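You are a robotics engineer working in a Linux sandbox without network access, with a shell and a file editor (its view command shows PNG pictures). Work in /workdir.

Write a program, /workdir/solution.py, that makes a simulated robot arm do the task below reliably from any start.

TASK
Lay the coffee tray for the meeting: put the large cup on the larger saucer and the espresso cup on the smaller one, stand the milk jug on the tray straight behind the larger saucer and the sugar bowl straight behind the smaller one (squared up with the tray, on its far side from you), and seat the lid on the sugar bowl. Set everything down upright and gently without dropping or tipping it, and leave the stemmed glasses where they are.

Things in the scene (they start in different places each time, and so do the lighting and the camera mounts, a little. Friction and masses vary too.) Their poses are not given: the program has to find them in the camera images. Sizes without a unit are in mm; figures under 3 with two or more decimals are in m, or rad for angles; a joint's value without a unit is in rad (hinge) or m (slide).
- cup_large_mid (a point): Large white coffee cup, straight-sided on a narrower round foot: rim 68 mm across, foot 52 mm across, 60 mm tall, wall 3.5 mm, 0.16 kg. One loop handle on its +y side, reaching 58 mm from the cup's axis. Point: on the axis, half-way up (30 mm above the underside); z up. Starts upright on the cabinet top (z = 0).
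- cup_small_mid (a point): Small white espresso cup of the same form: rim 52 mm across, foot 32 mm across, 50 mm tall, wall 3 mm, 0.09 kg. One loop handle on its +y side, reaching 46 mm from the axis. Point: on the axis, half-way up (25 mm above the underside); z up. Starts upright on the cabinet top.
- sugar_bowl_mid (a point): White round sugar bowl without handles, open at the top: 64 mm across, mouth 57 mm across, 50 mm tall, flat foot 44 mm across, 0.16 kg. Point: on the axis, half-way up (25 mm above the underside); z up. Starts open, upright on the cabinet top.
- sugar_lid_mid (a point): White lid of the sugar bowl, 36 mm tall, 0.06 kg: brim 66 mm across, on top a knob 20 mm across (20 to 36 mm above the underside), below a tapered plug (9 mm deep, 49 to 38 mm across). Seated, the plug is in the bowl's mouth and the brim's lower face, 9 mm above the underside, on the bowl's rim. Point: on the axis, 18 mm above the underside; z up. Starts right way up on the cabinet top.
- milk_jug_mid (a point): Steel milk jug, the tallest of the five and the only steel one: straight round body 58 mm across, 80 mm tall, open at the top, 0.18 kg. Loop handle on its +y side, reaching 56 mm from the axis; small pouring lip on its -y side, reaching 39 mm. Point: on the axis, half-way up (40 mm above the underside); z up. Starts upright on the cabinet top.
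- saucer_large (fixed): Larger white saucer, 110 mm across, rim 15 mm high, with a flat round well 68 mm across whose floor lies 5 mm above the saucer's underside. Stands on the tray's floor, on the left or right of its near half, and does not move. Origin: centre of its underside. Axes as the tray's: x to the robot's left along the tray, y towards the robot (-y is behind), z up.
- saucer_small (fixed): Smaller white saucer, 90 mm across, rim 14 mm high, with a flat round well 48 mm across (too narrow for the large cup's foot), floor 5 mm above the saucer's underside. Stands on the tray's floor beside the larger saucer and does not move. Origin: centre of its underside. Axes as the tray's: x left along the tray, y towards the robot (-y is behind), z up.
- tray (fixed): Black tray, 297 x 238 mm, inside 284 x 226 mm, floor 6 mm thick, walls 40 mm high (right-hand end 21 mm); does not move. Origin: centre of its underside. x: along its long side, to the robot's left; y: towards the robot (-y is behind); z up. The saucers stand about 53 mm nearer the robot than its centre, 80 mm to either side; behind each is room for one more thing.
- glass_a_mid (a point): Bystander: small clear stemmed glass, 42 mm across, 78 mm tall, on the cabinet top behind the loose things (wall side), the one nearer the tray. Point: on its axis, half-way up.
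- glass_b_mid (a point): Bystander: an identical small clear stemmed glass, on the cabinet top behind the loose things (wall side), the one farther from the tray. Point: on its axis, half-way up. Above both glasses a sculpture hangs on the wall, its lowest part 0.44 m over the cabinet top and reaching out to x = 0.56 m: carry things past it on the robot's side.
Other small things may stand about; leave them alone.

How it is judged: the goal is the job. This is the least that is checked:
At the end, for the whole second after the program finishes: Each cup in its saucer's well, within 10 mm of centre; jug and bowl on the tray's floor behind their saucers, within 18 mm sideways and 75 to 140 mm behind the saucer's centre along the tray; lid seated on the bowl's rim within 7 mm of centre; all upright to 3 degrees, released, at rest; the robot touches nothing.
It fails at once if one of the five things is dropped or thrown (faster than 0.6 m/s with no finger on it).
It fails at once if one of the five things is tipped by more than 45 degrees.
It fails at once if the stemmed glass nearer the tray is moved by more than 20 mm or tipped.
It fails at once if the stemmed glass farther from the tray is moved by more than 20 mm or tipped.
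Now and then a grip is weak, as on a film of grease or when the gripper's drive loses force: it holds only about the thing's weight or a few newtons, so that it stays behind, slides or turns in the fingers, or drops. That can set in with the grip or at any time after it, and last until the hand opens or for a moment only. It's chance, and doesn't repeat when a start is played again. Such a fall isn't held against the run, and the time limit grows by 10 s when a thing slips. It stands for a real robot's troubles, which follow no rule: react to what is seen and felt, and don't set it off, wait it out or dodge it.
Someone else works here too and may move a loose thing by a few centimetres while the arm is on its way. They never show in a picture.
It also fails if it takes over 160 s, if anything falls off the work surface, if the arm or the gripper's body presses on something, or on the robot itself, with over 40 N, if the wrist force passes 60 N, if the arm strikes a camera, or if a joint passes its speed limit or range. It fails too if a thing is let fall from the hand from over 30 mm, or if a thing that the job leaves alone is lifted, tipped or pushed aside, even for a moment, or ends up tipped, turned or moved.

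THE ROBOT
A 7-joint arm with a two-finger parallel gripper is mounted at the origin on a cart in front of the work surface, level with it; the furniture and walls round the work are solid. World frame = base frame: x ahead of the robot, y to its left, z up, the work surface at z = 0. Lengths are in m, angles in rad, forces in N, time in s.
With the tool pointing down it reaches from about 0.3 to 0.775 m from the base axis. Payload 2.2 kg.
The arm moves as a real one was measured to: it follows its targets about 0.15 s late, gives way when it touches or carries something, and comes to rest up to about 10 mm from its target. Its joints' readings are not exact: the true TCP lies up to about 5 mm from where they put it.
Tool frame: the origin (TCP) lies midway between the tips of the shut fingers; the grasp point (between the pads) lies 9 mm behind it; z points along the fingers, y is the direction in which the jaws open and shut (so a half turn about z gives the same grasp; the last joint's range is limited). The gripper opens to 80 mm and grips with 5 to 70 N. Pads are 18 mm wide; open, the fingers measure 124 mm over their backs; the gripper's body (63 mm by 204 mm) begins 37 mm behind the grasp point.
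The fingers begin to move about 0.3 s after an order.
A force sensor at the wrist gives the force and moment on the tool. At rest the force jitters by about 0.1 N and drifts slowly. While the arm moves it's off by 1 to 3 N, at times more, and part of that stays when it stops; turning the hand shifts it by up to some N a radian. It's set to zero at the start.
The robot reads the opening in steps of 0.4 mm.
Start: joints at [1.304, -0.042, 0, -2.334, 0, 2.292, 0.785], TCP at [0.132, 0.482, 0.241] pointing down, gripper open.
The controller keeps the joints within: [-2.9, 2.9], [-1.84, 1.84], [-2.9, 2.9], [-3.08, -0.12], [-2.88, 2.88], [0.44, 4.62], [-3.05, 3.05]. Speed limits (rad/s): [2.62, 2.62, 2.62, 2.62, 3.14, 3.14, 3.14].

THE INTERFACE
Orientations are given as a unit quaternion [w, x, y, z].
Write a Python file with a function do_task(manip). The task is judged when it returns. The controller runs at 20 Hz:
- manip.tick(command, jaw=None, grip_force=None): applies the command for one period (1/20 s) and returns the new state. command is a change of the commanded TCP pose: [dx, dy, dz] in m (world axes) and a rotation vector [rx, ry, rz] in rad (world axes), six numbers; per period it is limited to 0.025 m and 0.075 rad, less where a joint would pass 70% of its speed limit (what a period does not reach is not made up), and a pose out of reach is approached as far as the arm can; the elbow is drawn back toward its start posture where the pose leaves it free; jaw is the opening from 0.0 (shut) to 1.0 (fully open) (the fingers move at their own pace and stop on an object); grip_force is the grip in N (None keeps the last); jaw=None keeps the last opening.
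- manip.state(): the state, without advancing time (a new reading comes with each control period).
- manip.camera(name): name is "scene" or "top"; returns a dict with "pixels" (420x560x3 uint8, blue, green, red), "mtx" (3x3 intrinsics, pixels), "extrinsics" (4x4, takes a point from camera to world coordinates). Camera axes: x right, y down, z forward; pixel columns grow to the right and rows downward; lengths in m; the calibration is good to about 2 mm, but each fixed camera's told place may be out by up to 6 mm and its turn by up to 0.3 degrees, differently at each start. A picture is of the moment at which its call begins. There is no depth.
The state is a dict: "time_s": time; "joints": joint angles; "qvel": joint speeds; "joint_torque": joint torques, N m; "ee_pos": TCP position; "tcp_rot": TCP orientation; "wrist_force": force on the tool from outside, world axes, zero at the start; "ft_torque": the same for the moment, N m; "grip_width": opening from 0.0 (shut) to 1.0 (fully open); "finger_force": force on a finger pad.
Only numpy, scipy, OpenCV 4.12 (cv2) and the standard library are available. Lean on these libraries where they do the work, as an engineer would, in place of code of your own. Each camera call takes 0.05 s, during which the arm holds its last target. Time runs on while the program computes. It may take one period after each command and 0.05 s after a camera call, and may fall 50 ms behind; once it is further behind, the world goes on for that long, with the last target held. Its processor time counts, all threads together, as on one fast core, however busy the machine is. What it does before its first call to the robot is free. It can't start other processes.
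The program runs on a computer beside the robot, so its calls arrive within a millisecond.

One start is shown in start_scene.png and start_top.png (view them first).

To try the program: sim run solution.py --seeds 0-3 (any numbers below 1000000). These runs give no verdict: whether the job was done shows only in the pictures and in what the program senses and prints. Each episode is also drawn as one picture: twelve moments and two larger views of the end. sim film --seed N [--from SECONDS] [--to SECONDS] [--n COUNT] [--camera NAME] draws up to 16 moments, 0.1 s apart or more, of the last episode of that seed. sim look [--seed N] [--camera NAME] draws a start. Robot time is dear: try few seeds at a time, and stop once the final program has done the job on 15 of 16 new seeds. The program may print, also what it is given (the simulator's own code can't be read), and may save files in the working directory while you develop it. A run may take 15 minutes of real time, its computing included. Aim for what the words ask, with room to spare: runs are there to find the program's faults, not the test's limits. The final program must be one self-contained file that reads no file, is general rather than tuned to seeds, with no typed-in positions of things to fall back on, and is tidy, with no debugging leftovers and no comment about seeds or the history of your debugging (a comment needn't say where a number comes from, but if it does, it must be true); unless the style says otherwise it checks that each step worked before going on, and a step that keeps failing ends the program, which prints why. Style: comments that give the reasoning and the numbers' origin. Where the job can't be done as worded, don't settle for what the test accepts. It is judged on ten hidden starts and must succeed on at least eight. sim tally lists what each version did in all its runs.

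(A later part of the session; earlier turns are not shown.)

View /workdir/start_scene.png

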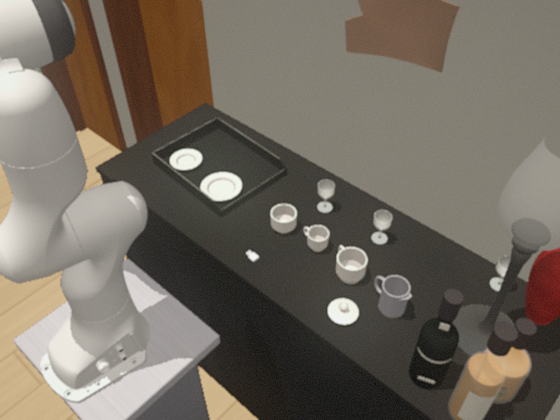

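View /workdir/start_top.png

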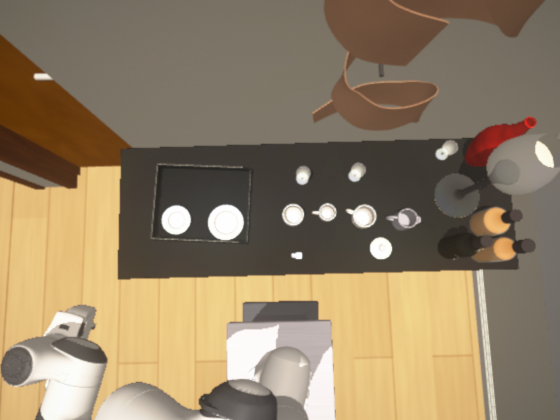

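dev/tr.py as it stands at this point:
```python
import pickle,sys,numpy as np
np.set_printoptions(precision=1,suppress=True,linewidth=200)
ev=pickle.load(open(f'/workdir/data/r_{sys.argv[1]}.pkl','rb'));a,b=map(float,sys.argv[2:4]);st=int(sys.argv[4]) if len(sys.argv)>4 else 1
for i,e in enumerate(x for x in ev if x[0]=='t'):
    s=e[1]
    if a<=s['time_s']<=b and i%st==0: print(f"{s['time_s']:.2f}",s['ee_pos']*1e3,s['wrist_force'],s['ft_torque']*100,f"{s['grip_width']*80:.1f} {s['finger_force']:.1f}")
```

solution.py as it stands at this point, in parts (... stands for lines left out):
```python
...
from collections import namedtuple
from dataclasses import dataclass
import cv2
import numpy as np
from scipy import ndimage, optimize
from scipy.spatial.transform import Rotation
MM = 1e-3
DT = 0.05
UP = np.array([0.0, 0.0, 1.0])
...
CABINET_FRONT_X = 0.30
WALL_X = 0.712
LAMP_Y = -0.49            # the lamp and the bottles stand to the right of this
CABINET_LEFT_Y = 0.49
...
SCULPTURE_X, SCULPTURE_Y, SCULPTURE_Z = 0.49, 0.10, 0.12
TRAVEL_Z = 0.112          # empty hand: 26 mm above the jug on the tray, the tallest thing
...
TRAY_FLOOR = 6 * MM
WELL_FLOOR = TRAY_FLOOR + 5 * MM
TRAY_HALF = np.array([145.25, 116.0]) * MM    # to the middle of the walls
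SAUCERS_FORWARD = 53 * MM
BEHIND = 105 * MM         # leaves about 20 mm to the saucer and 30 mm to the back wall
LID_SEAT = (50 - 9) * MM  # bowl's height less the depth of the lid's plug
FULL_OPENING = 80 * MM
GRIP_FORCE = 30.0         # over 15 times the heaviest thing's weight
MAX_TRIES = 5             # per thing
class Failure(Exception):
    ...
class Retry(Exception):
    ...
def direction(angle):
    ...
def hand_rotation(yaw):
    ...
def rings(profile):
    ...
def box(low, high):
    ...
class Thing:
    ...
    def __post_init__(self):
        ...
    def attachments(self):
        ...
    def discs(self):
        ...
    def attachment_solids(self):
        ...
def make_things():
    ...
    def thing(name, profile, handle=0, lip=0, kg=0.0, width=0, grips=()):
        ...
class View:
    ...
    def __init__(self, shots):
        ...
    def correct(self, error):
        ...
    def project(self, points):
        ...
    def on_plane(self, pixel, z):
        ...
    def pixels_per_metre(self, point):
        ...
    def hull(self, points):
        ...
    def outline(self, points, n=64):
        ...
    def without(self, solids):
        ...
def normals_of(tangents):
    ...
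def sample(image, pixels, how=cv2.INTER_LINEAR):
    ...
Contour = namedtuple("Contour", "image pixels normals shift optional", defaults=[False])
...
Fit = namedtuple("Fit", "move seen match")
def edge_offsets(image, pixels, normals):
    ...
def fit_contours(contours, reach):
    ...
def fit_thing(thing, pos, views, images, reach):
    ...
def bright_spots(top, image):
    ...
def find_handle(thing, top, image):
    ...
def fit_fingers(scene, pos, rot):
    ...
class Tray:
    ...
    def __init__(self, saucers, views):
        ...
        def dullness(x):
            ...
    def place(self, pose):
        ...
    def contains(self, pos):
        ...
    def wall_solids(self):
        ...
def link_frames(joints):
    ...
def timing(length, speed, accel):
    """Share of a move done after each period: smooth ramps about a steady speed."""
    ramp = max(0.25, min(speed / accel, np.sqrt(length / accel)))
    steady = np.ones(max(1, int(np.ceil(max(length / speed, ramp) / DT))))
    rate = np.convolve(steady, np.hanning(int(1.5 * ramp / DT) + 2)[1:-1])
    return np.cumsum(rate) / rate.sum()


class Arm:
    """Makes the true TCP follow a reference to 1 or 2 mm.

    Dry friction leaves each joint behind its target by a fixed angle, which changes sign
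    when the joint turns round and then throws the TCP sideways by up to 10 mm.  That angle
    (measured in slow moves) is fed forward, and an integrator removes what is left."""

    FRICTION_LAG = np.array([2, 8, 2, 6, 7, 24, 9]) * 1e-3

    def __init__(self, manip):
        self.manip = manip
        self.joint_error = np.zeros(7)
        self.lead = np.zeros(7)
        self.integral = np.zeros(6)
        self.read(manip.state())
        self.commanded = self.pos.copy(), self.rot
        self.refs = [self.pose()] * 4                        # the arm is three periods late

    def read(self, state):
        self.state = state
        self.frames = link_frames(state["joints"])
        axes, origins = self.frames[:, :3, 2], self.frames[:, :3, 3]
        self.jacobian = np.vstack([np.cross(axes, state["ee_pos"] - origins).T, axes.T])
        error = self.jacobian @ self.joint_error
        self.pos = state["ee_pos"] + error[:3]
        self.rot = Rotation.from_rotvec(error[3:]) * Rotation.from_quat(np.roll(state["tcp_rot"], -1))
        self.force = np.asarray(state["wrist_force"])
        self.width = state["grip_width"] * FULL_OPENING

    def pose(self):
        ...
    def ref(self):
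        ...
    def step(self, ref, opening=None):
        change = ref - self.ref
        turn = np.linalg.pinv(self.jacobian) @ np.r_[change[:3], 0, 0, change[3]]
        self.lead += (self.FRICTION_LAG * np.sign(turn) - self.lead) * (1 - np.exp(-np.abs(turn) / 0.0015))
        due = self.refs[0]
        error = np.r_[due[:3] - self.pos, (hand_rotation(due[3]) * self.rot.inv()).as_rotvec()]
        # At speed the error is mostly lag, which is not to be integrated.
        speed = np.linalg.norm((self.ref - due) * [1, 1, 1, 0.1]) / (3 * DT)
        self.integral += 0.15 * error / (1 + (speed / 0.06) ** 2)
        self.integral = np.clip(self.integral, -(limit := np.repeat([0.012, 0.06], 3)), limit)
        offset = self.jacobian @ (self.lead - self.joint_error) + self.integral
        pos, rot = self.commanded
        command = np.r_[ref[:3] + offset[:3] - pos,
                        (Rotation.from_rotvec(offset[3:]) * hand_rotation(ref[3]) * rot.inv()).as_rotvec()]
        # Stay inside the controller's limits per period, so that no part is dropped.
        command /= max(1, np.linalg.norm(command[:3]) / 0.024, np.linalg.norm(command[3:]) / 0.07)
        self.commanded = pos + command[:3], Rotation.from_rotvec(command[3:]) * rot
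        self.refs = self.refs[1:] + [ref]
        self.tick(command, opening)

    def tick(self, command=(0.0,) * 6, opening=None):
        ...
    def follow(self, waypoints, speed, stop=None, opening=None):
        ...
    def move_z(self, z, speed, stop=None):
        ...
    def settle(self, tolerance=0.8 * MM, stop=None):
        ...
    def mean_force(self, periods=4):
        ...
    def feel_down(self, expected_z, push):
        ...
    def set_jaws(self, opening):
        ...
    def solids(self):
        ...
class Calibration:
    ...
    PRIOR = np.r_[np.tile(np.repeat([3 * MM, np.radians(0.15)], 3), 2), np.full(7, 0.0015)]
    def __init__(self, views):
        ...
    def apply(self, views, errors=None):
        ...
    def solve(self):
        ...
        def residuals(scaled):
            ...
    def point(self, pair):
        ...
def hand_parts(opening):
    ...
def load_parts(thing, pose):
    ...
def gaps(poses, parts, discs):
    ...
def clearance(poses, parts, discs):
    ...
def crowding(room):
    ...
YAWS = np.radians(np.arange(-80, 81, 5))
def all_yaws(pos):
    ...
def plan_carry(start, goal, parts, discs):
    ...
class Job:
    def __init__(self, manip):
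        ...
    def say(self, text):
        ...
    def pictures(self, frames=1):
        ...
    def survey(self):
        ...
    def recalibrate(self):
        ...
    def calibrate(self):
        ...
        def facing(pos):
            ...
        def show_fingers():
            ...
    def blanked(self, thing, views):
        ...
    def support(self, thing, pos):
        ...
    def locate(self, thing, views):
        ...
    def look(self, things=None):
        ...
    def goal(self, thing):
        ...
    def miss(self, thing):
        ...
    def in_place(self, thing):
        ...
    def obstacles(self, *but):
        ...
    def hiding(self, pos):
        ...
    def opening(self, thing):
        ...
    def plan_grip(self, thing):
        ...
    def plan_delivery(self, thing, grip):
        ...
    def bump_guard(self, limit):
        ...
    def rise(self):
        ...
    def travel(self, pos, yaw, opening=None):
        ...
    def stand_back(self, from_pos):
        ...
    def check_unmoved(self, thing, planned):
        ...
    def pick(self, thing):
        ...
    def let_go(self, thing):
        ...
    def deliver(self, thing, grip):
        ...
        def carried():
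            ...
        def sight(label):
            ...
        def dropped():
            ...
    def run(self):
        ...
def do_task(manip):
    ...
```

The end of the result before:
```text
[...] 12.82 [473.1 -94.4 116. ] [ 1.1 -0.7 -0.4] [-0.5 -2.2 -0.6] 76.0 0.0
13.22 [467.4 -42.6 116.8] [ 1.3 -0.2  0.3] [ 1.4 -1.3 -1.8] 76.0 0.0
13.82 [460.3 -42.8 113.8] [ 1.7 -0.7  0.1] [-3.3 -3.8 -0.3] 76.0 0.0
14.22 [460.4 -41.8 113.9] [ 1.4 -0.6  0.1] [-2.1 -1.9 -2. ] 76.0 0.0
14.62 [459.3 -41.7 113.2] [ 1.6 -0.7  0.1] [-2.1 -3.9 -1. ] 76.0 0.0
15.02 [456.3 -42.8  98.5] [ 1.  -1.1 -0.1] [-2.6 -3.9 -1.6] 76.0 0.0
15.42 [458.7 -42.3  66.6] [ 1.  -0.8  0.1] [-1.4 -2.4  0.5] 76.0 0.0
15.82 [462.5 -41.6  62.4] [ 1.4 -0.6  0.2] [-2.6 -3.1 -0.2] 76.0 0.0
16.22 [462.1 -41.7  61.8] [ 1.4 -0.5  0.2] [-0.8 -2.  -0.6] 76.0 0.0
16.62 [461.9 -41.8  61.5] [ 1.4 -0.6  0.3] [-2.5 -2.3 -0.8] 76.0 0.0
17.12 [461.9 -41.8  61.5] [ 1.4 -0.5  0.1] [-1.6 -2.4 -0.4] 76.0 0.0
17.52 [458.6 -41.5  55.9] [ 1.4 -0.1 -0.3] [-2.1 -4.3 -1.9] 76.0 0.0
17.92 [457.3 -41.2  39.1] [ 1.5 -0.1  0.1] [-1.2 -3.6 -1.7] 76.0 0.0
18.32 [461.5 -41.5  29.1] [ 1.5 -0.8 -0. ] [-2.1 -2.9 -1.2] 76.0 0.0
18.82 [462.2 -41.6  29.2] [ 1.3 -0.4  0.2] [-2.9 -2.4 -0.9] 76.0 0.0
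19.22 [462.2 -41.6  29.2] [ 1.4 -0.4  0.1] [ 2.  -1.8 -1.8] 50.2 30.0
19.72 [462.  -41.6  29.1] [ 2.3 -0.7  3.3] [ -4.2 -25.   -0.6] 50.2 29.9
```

```bash
cd /workdir; cat > dev/crops.py <<'E'
import pickle,sys,numpy as np,cv2
sys.path.insert(0,'/workdir');import solution as S
ev=pickle.load(open(f'/workdir/data/r_{sys.argv[1]}.pkl','rb'));a,b=map(float,sys.argv[2:4]);cam=sys.argv[4] if len(sys.argv)>4 else 'scene';o=[]
for e in ev:
    if e[0]!='c': s=e[1];continue
    if e[2]==cam and a<=s['time_s']<=b:
        P=s['ee_pos']-[0,0,.02] if len(sys.argv)<6 else np.array(eval(sys.argv[5]))
        u,v=S.View([e[1]]).project(P).round().astype(int)+100
        im=cv2.copyMakeBorder(e[1]['pixels'],100,100,100,100,0)[v-45:v+45,u-55:u+55]
        im=cv2.resize(cv2.convertScaleAbs(im,alpha=1.15),None,fx=3.5,fy=3.5,interpolation=cv2.INTER_CUBIC);cv2.putText(im,f"{s['time_s']:.1f}",(3,18),0,.6,(0,255,255),1);o.append(im)
o=o[::-(-len(o)//20)];o+=[o[0]*0]*(-len(o)%4)
cv2.imwrite('/workdir/pics/A.png',np.vstack([np.hstack(o[i:i+4]) for i in range(0,len(o),4)]))
E
python3 dev/crops.py b30f5 69 104
cat > dev/id.py <<'E'
import pickle,sys,numpy as np
sys.path.insert(0,'/workdir');import solution as S
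from scipy.spatial.transform import Rotation as R
np.set_printoptions(precision=1,suppress=True,linewidth=200)
def load(k):
    ev=pickle.load(open(f'/workdir/data/r_{k}.pkl','rb'));s=ev[0][1];p=s['ee_pos'].copy();r=R.from_quat(s['tcp_rot'],scalar_first=True);o=[]
    for e in ev:
        if e[0]!='t':continue
        s=e[1];p=p+e[2][:3];r=R.from_rotvec(e[2][3:])*r;q=s['joints'].copy()
        F=S.link_frames(q);R7=F[6,:3,:3].T@R.from_quat(s['tcp_rot'],scalar_first=True).as_matrix()
        for _ in range(2):
            F=S.link_frames(q);x=F[6,:3,3]+.219*F[6,:3,2];J=np.vstack([np.cross(F[:,:3,2],x-F[:,:3,3]).T,F[:,:3,2].T])
            q+=np.linalg.pinv(J)@np.r_[p-x,(r*R.from_matrix(F[6,:3,:3]@R7).inv()).as_rotvec()]
        o.append(np.r_[s['time_s'],q,s['joints'],s['qvel']])
    o=np.array(o);return o[:,0],o[:,1:8],o[:,8:15],o[:,15:]
if __name__=='__main__':
  for k in sys.argv[1:]:
    t,qc,q,v=load(k);print(k)
    for j in range(7):
        V=np.gradient(q[:,j],t);A=np.gradient(V,t);best=[]
        for d in (0,1,2):
            e=np.roll(qc[:,j],d)-q[:,j];m=(abs(V)>.02)&(t>1);X=np.c_[V,A,np.sign(V),0*V+1][m];x=np.linalg.lstsq(X,e[m],rcond=None)[0];best.append(np.r_[x,(e[m]-X@x).std()]*1e3)
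        print(j+1,*best)
  for i in np.where((t>13.5)&(t<19)|(t>25)&(t<28))[0][::2]: print(round(t[i],2),(qc[i]-q[i])[[1,3,5]]*1e3,v[i,[1,3,5]]*1e3)
E
python3 dev/id.py ee39c b30f5
```

View /workdir/pics/A.png

```text
ee39c
1 [145.6  13.8   5.6   5.1   7.3] [97.3  9.7  5.5  5.2  7.3] [48.4  7.4  5.4  5.1  7.4]
2 [184.4  18.9  16.7  -5.2   6.1] [142.7  11.8  16.   -5.2   5. ] [98.4  5.6 15.4 -5.1  4.7]
3 [104.6  -0.1  -2.4  -3.4   9.8] [50.9 -2.7 -2.  -3.5  9.9] [-3.  -3.4 -1.6 -3.5 10. ]
4 [209.3  16.1  14.7  -1.2   8.5] [162.3   9.1  14.8  -1.4   7.5] [113.8   3.6  14.8  -1.6   7. ]
5 [305.8   1.7  12.    4.3   9.1] [259.7  -5.5  11.7   4.3   9.2] [209.4 -11.3  11.4   4.3   9.2]
6 [170.6  15.8  27.6  -3.6   8.1] [133.4  10.4  26.8  -3.7   7.2] [94.1  5.  25.7 -3.8  7.1]
7 [181.4   7.3  15.5  -3.3   6.4] [133.5   0.6  14.7  -3.1   6. ] [84.3 -4.1 14.1 -2.9  5.8]
b30f5
1 [150.4  13.1   5.5   5.1   7.5] [102.1   8.7   5.4   5.2   7.5] [53.2  6.1  5.3  5.2  7.5]
2 [178.9  18.4  17.3  -5.    5.5] [138.9  11.5  16.5  -5.1   4.6] [95.5  5.5 15.8 -5.1  4.3]
3 [117.9   2.2  -3.4  -2.3  10. ] [65.6 -0.5 -3.1 -2.3 10.1] [12.9 -1.3 -2.7 -2.3 10.2]
4 [208.5  15.2  14.7  -0.9   7.7] [161.2   8.1  14.9  -1.2   6.9] [112.2   2.5  15.1  -1.4   6.5]
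5 [321.6   1.9  10.7   4.7   9.5] [273.1  -5.   10.6   4.7   9.6] [220.4 -10.8  10.5   4.7   9.6]
6 [156.4  16.2  28.3  -3.8   7.1] [121.6  10.5  27.3  -3.8   6.6] [84.3  4.2 25.9 -3.8  6.8]
7 [181.6   7.8  15.8  -3.4   6.4] [133.8   1.   14.8  -3.2   6. ] [84.9 -3.6 14.2 -3.   5.8]
13.52 [-24.3 -26.4  23.3] [ -9.6 -36.3   9.3]
13.82 [-21.5 -21.6  22.1] [-6.  -2.5 -0.8]
13.92 [-20.2 -20.3  20.5] [-1.3  0.5  0.5]
14.02 [-18.  -17.9  17.1] [ 0.5  0.3 -0.3]
14.12 [-15.8 -15.4  13.3] [0.1 0.8 0.1]
14.22 [-14.5 -14.   11.1] [-0.1  0.1 -1.3]
14.32 [-14.  -13.3  10.3] [0.1 0.4 0.2]
14.42 [-11.2 -12.8  12.1] [ 0.3 -1.2  1.4]
14.52 [ -2.  -12.   19.8] [ 0.3 -6.3 -0.4]
14.62 [ 6.9 -9.3 27.6] [  0.4 -29.1  -0.3]
14.72 [20.7 -4.4 40.3] [  4.8 -30.4   3.7]
14.82 [38.5  1.1 55.3] [ 64.2 -19.2  88.2]
14.92 [53.3  6.3 65.8] [160.6  -3.5 172.8]
15.02 [60.2 11.7 68.3] [239.8  -1.  252.3]
15.12 [58.6 17.1 61.5] [271.2   0.2 290.7]
15.22 [51.1 20.9 49. ] [257.7  27.8 250.6]
15.32 [40.1 20.7 36.6] [214.2  59.5 169.5]
15.42 [29.1 18.  26.6] [149.5  65.   93.5]
15.52 [20.6 14.5 20.1] [84.5 55.2 31.4]
15.62 [15.9 11.1 17.8] [32.5 35.5 -0.3]
15.72 [14.4  8.8 16.8] [ 3.4 10.5 -0.7]
15.82 [14.2  8.  15.8] [ 0.3 -0.3  0.1]
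15.92 [14.   7.5 14.8] [ 0.7  0.5 -0.1]
16.02 [13.7  7.  13.8] [ 2.6 -0.8 -0.8]
16.12 [13.   6.5 12.8] [ 5.   0.4 -0.6]
16.22 [12.   6.  11.8] [ 5.6 -0.1 -1. ]
16.32 [11.1  5.5 10.9] [ 3.6  0.2 -0.6]
16.42 [10.2  4.9  9.9] [ 1.   0.4 -0.7]
16.52 [9.5 4.4 8.9] [ 0.3  0.  -1.1]
16.62 [8.7 3.9 7.9] [ 0.1 -0.9  0.7]
16.72 [8.  3.4 7. ] [-0.1 -0.3  0.2]
16.92 [7.4 2.9 6. ] [-0.4  0.3 -1.1]
17.02 [7.2 2.5 5.5] [-0.2  0.2  0.1]
17.12 [8.5 2.3 6.2] [-0.1 -0.5 -0.3]
17.22 [12.4  2.7  9.3] [ 7.9 -0.  -2.1]
17.32 [18.3  3.7 15.3] [26.9  0.8  0.1]
17.42 [25.3  5.5 24.4] [51.7  0.7  0.3]
17.52 [32.   8.  35.9] [74.3  0.2  6.5]
17.62 [37.5 11.3 43.9] [103.1  -0.6  95.4]
17.72 [40.4 15.  45. ] [125.   -0.5 142.6]
17.82 [40.9 18.3 42.3] [138.6  20.  144.1]
17.92 [38.2 19.2 38.1] [140.3  40.3 124.7]
18.02 [32.8 17.9 33.4] [125.4  48.3  97.3]
18.12 [26.  15.2 28.6] [96.6 45.6 68.2]
18.22 [19.6 12.  24.7] [58.3 34.7 38.8]
18.32 [15.2  9.1 22.4] [21.3 18.7 13.4]
18.42 [13.4  7.2 21.7] [-0.8  5.3  0.6]
18.62 [12.9  6.4 21.6] [ 0.1  0.1 -1. ]
18.72 [12.8  6.4 21.6] [ 0.6  0.6 -0.1]
18.82 [12.8  6.4 21.6] [-0.2  0.1  0.4]
18.92 [12.8  6.4 21.6] [ 0.1 -0.6  1. ]
25.02 [11.2  4.5 24.8] [ 5.2 -0.4  0.9]
25.12 [12.6  4.1 26.9] [ 9.8 -0.1  1.1]
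25.22 [13.9  3.9 28.9] [21.2  0.7 13.2]
25.32 [14.3  3.9 29.9] [30.6  0.1 26.4]
25.42 [14.1  4.1 29.9] [29.2 -2.1 30.6]
25.52 [13.7  4.1 28. ] [-0.3 -0.5  3.1]
25.62 [13.7  4.1 27.9] [-0.5 -0.   0.4]
25.72 [13.6  4.1 27.9] [-1.  -0.6 -0.7]
25.82 [13.6  4.1 27.9] [-0.3 -0.1 -0.4]
25.92 [13.5  4.1 27.8] [8.4 0.  6.7]
26.02 [12.1  4.1 26.4] [15.  -0.6 15.5]
26.12 [11.   4.1 25.2] [ 7.9 -0.8  8.5]
26.22 [10.6  4.1 24.7] [0.3 0.4 2.3]
26.32 [10.6  4.1 24.5] [-0.7 -1.8  2.1]
26.42 [ 9.6  3.7 22.8] [-0.1  0.3  1. ]
26.52 [1.3 1.5 4.8] [-0.2 -0.2 -0.7]
26.62 [ -9.5  -3.9 -22.6] [-0.   0.3 -0. ]
26.72 [-17.9  -9.9 -33.5] [  0.4  -2.  -27. ]
26.82 [-31.4 -14.1 -38.7] [ -0.4   0.3 -52. ]
26.92 [-47.8 -18.1 -47.5] [-52.7  -0.  -64.4]
27.02 [-59.1 -22.  -54.5] [-151.6    0.1 -133.4]
27.12 [-62.1 -25.8 -54.8] [-223.    -4.1 -203.2]
27.22 [-59.6 -27.7 -50.9] [-251.5  -33.3 -214.8]
27.32 [-55.3 -26.5 -47.4] [-240.2  -50.3 -192.9]
27.42 [-50.9 -23.7 -44.9] [-215.3  -47.5 -170.3]
27.52 [-45.4 -21.1 -41.2] [-188.   -35.4 -152.3]
27.62 [-38.3 -19.1 -35.4] [-155.9  -28.4 -127.5]
27.72 [-30.4 -17.3 -28.3] [-114.5  -26.2  -86.7]
27.82 [-23.7 -15.3 -22.4] [-66.5 -25.  -39.2]
27.92 [-19.8 -13.  -19.6] [-21.2 -16.5   0.8]
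```

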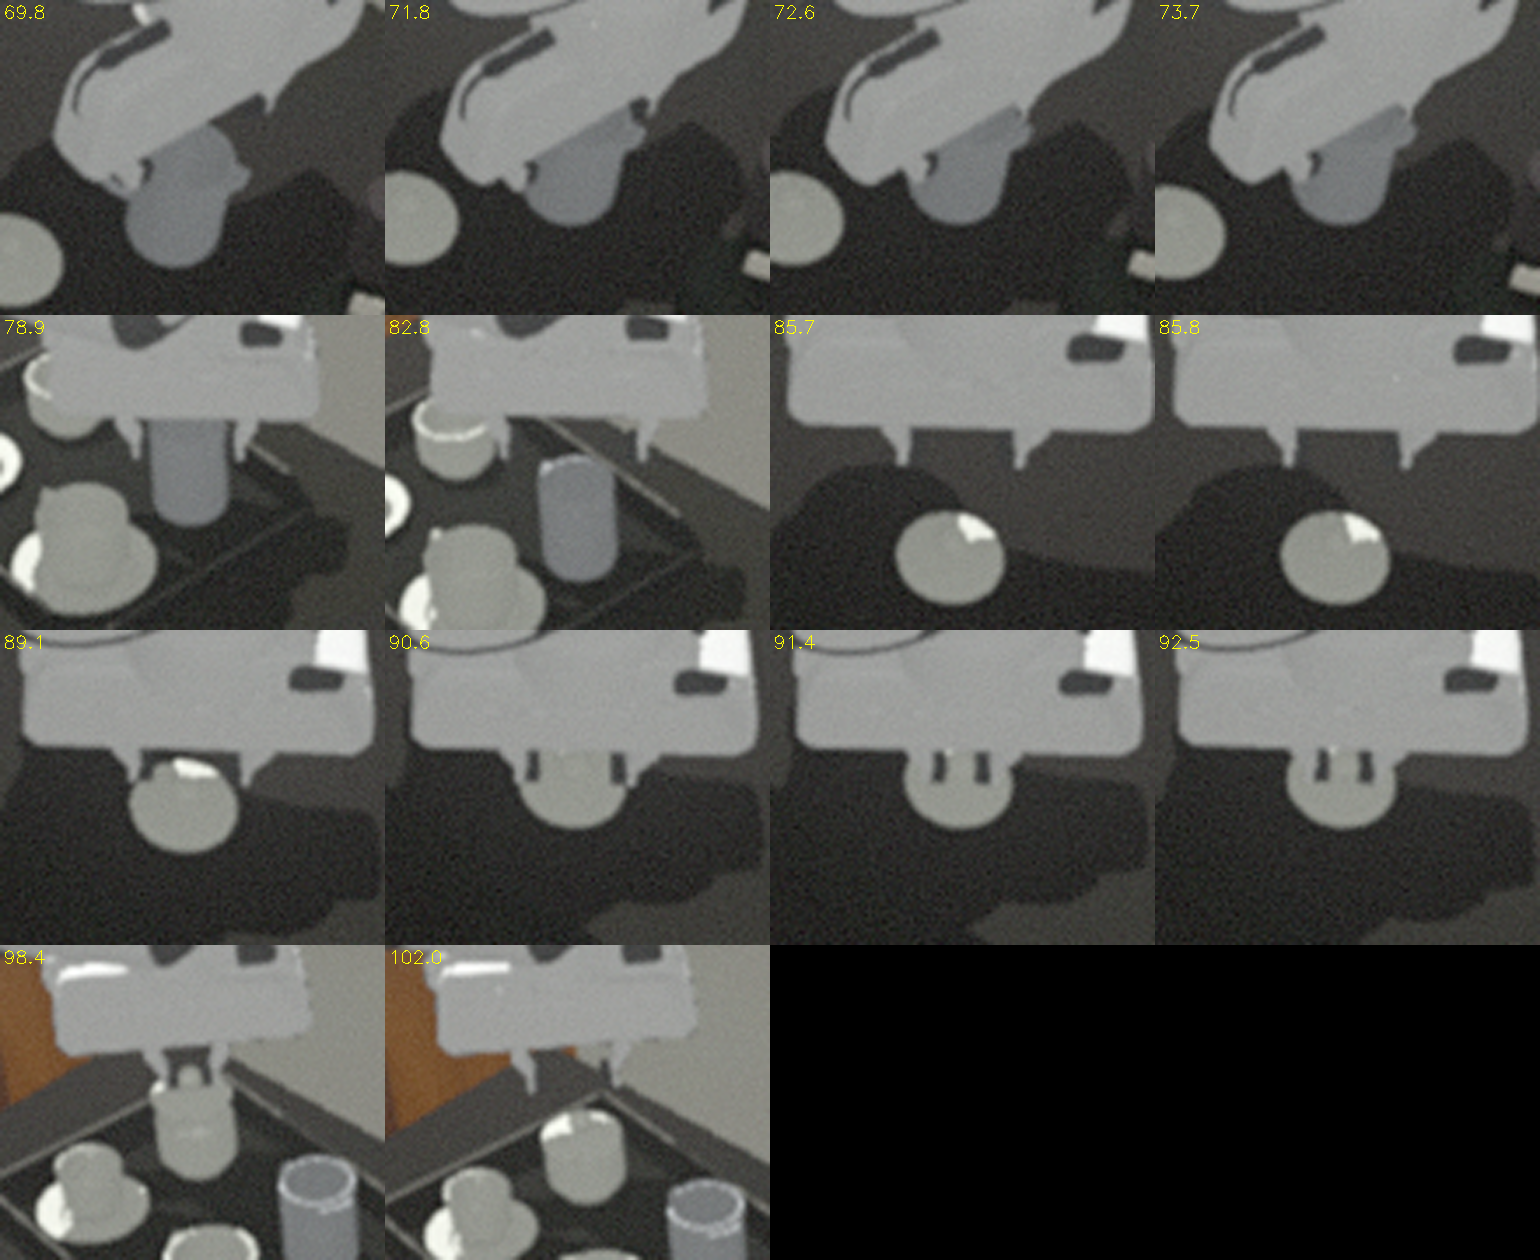

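```bash
cd /workdir; python3 - <<'E'
s=open('solution.py').read()
a=s.index('class Arm:');b=s.index('    def read(self, state):')
s=s[:a]+'''class Arm:
    """Makes the true TCP follow a reference, 0.18 s late, to about 2 mm.

    Dry friction leaves each joint behind its target by a fixed angle, which changes sign
    when the joint turns round and then throws the TCP sideways by up to 10 mm.  That angle
    is therefore added to the target, in whichever direction the joint ought to turn.  The
    figures per joint come from a regression of target less reading on speed."""

    FRICTION = np.array([3, 15, 1.5, 13, 9, 25, 13]) * 1e-3    # rad
    SAG = np.array([1.5, -4.5, 0, -2, 0, -3, 0]) * 1e-3        # rad
    EXTRA_LAG = np.array([-0.03, 0, -0.03, 0.03, 0.03, -0.015, 0])   # s, beyond 0.18
    KP, KI, KE, V0, DEL = 0.4, 0.05, 4.0, 0.006, 2

    def __init__(self, manip):
        self.manip = manip
        self.joint_error = np.zeros(7)
        self.integral = np.zeros(7)
        self.read(manip.state())
        self.commanded = self.pos.copy(), self.rot
        self.refs = [self.pose()] * 5

'''+s[b:]
a=s.index('        change = ref - self.ref');b=s.index('        pos, rot = self.commanded')
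s=s[:a]+'''        to_joints = np.linalg.pinv(self.jacobian)
        due = 0.6 * self.refs[0] + 0.4 * self.refs[1]        # 3.6 periods ago
        error = to_joints @ np.r_[due[:3] - self.pos, (hand_rotation(due[3]) * self.rot.inv()).as_rotvec()]
        rr = self.refs + [ref]
        change = rr[-1 - self.DEL] - rr[-2 - self.DEL]
        speed = to_joints @ np.r_[change[:3], 0, 0, change[3]] / DT
        self.integral = np.clip(0.98 * self.integral + self.KI * error, -0.005, 0.005)
        offset = self.jacobian @ (self.FRICTION * np.tanh((speed + self.KE * error) / self.V0) + self.SAG
                                  + self.EXTRA_LAG * speed + self.KP * error + self.integral - self.joint_error)
'''+s[b:]
open('solution.py','w').write(s)
E
cat > dev/exp3.txt <<'E'

def do_task(manip):
    np.set_printoptions(precision=1,suppress=True,linewidth=200)
    a=Arm(manip)
    def mv(p,sp,tag):
        E=[]
        def w(): E.append(a.pos-(.6*a.refs[0]+.4*a.refs[1])[:3])
        a.follow(np.array(p),sp,w);t=a.state['time_s'];a.settle(stop=w);t=a.state['time_s']-t
        e=np.array(E)*1e3;r=[]
        for _ in range(4): a.step(a.ref);r.append(a.pos-a.ref[:3])
        return f"{tag} xy {np.linalg.norm(e[:,:2],axis=1).max():.1f} z {abs(e[:,2]).max():.1f} t {t:.2f} r {np.linalg.norm(r,axis=1).max()*1e3:.1f} {np.degrees((hand_rotation(p[3])*a.rot.inv()).magnitude()):.1f}|"
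    a.follow(np.array([.45,.2,.15,-.6]),.3)
    for a.KP,a.KI,a.KE,a.V0,a.DEL in ((.4,.05,4,.006,2),(.4,.05,4,.006,1),(.4,.05,4,.012,1),(.2,.05,2,.006,0),(.7,.08,3,.01,1)):
        print(a.KP,a.KI,a.KE,a.V0,a.DEL)
        for x,y,z in ((.41,-.15,.105),(.56,.25,.07)):
            print('  ',mv([x,y,.16,-.6],.3,'go'),mv([x,y,z+.03,-.6],.1,'dn'),mv([x,y,z,-.6],.045,'dn'),mv([x,y,.16,-.6],.09,'up'))
E
cat solution.py dev/exp3.txt > dev/exp3.py; sim run dev/exp3.py --seeds 3
```

```text
seed 3: ran (120.75 s)
  peaks (forces smoothed over 0.04 s; joint_speed as a share of its limit): {'wrist_N': 9.22, 'joint_speed': 0.31}
  printed:
    0.4 0.05 4 0.006 2
       go xy 15.5 z 11.2 t 1.20 r 15.9 1.3| dn xy 14.3 z 9.0 t 1.20 r 16.1 1.9| dn xy 14.8 z 10.4 t 1.20 r 12.5 1.2| up xy 17.3 z 14.2 t 1.20 r 17.7 1.1|
       go xy 14.9 z 16.9 t 1.20 r 17.8 2.1| dn xy 18.4 z 20.0 t 1.20 r 22.7 2.3| dn xy 16.7 z 17.2 t 1.20 r 19.0 1.9| up xy 14.3 z 16.9 t 1.20 r 18.5 1.7|
    0.4 0.05 4 0.006 1
       go xy 12.5 z 18.4 t 1.20 r 13.7 1.4| dn xy 17.9 z 13.0 t 1.20 r 19.9 2.3| dn xy 16.3 z 12.4 t 1.20 r 15.7 0.3| up xy 16.8 z 11.7 t 1.20 r 17.7 0.5|
       go xy 14.8 z 16.6 t 1.20 r 18.9 1.9| dn xy 16.9 z 18.5 t 1.20 r 22.1 1.4| dn xy 18.1 z 17.3 t 1.20 r 20.7 1.3| up xy 14.1 z 18.1 t 1.20 r 17.6 1.7|
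    0.4 0.05 4 0.012 1
       go xy 12.3 z 15.6 t 1.20 r 11.3 0.3| dn xy 15.9 z 10.6 t 1.20 r 16.0 1.3| dn xy 13.0 z 9.0 t 1.20 r 15.1 0.6| up xy 13.0 z 10.1 t 1.20 r 13.6 1.9|
       go xy 14.3 z 16.1 t 1.20 r 18.8 1.9| dn xy 16.2 z 16.7 t 1.20 r 20.7 2.3| dn xy 16.8 z 16.8 t 1.20 r 17.9 1.9| up xy 14.1 z 16.3 t 1.20 r 18.4 1.6|
    0.2 0.05 2 0.006 0
       go xy 10.5 z 14.8 t 1.20 r 9.9 0.9| dn xy 13.5 z 8.9 t 1.20 r 11.9 0.9| dn xy 12.1 z 9.6 t 1.20 r 12.3 1.4| up xy 13.3 z 10.8 t 1.20 r 11.1 0.6|
       go xy 12.9 z 13.9 t 1.20 r 15.3 1.7| dn xy 14.2 z 16.0 t 1.20 r 17.4 1.9| dn xy 14.4 z 16.3 t 1.20 r 18.0 1.5| up xy 12.5 z 14.4 t 1.20 r 15.3 1.6|
    0.7 0.08 3 0.01 1
       go xy 16.6 z 17.6 t 1.20 r 20.7 2.1| dn xy 19.7 z 14.2 t 1.20 r 16.4 1.7| dn xy 19.6 z 12.8 t 1.20 r 20.3 2.2| up xy 21.9 z 17.1 t 1.20 r 26.1 2.7|
       go xy 21.4 z 24.2 t 1.20 r 27.6 2.0| dn xy 27.4 z 26.7 t 1.20 r 34.1 2.5| dn xy 35.1 z 26.6 t 1.20 r 38.6 2.2| up xy 41.7 z 25.8 t 1.20 r 43.9 3.0|
seed 3 drawn, picture: /workdir/pics/film_17_3.png
1 run
```

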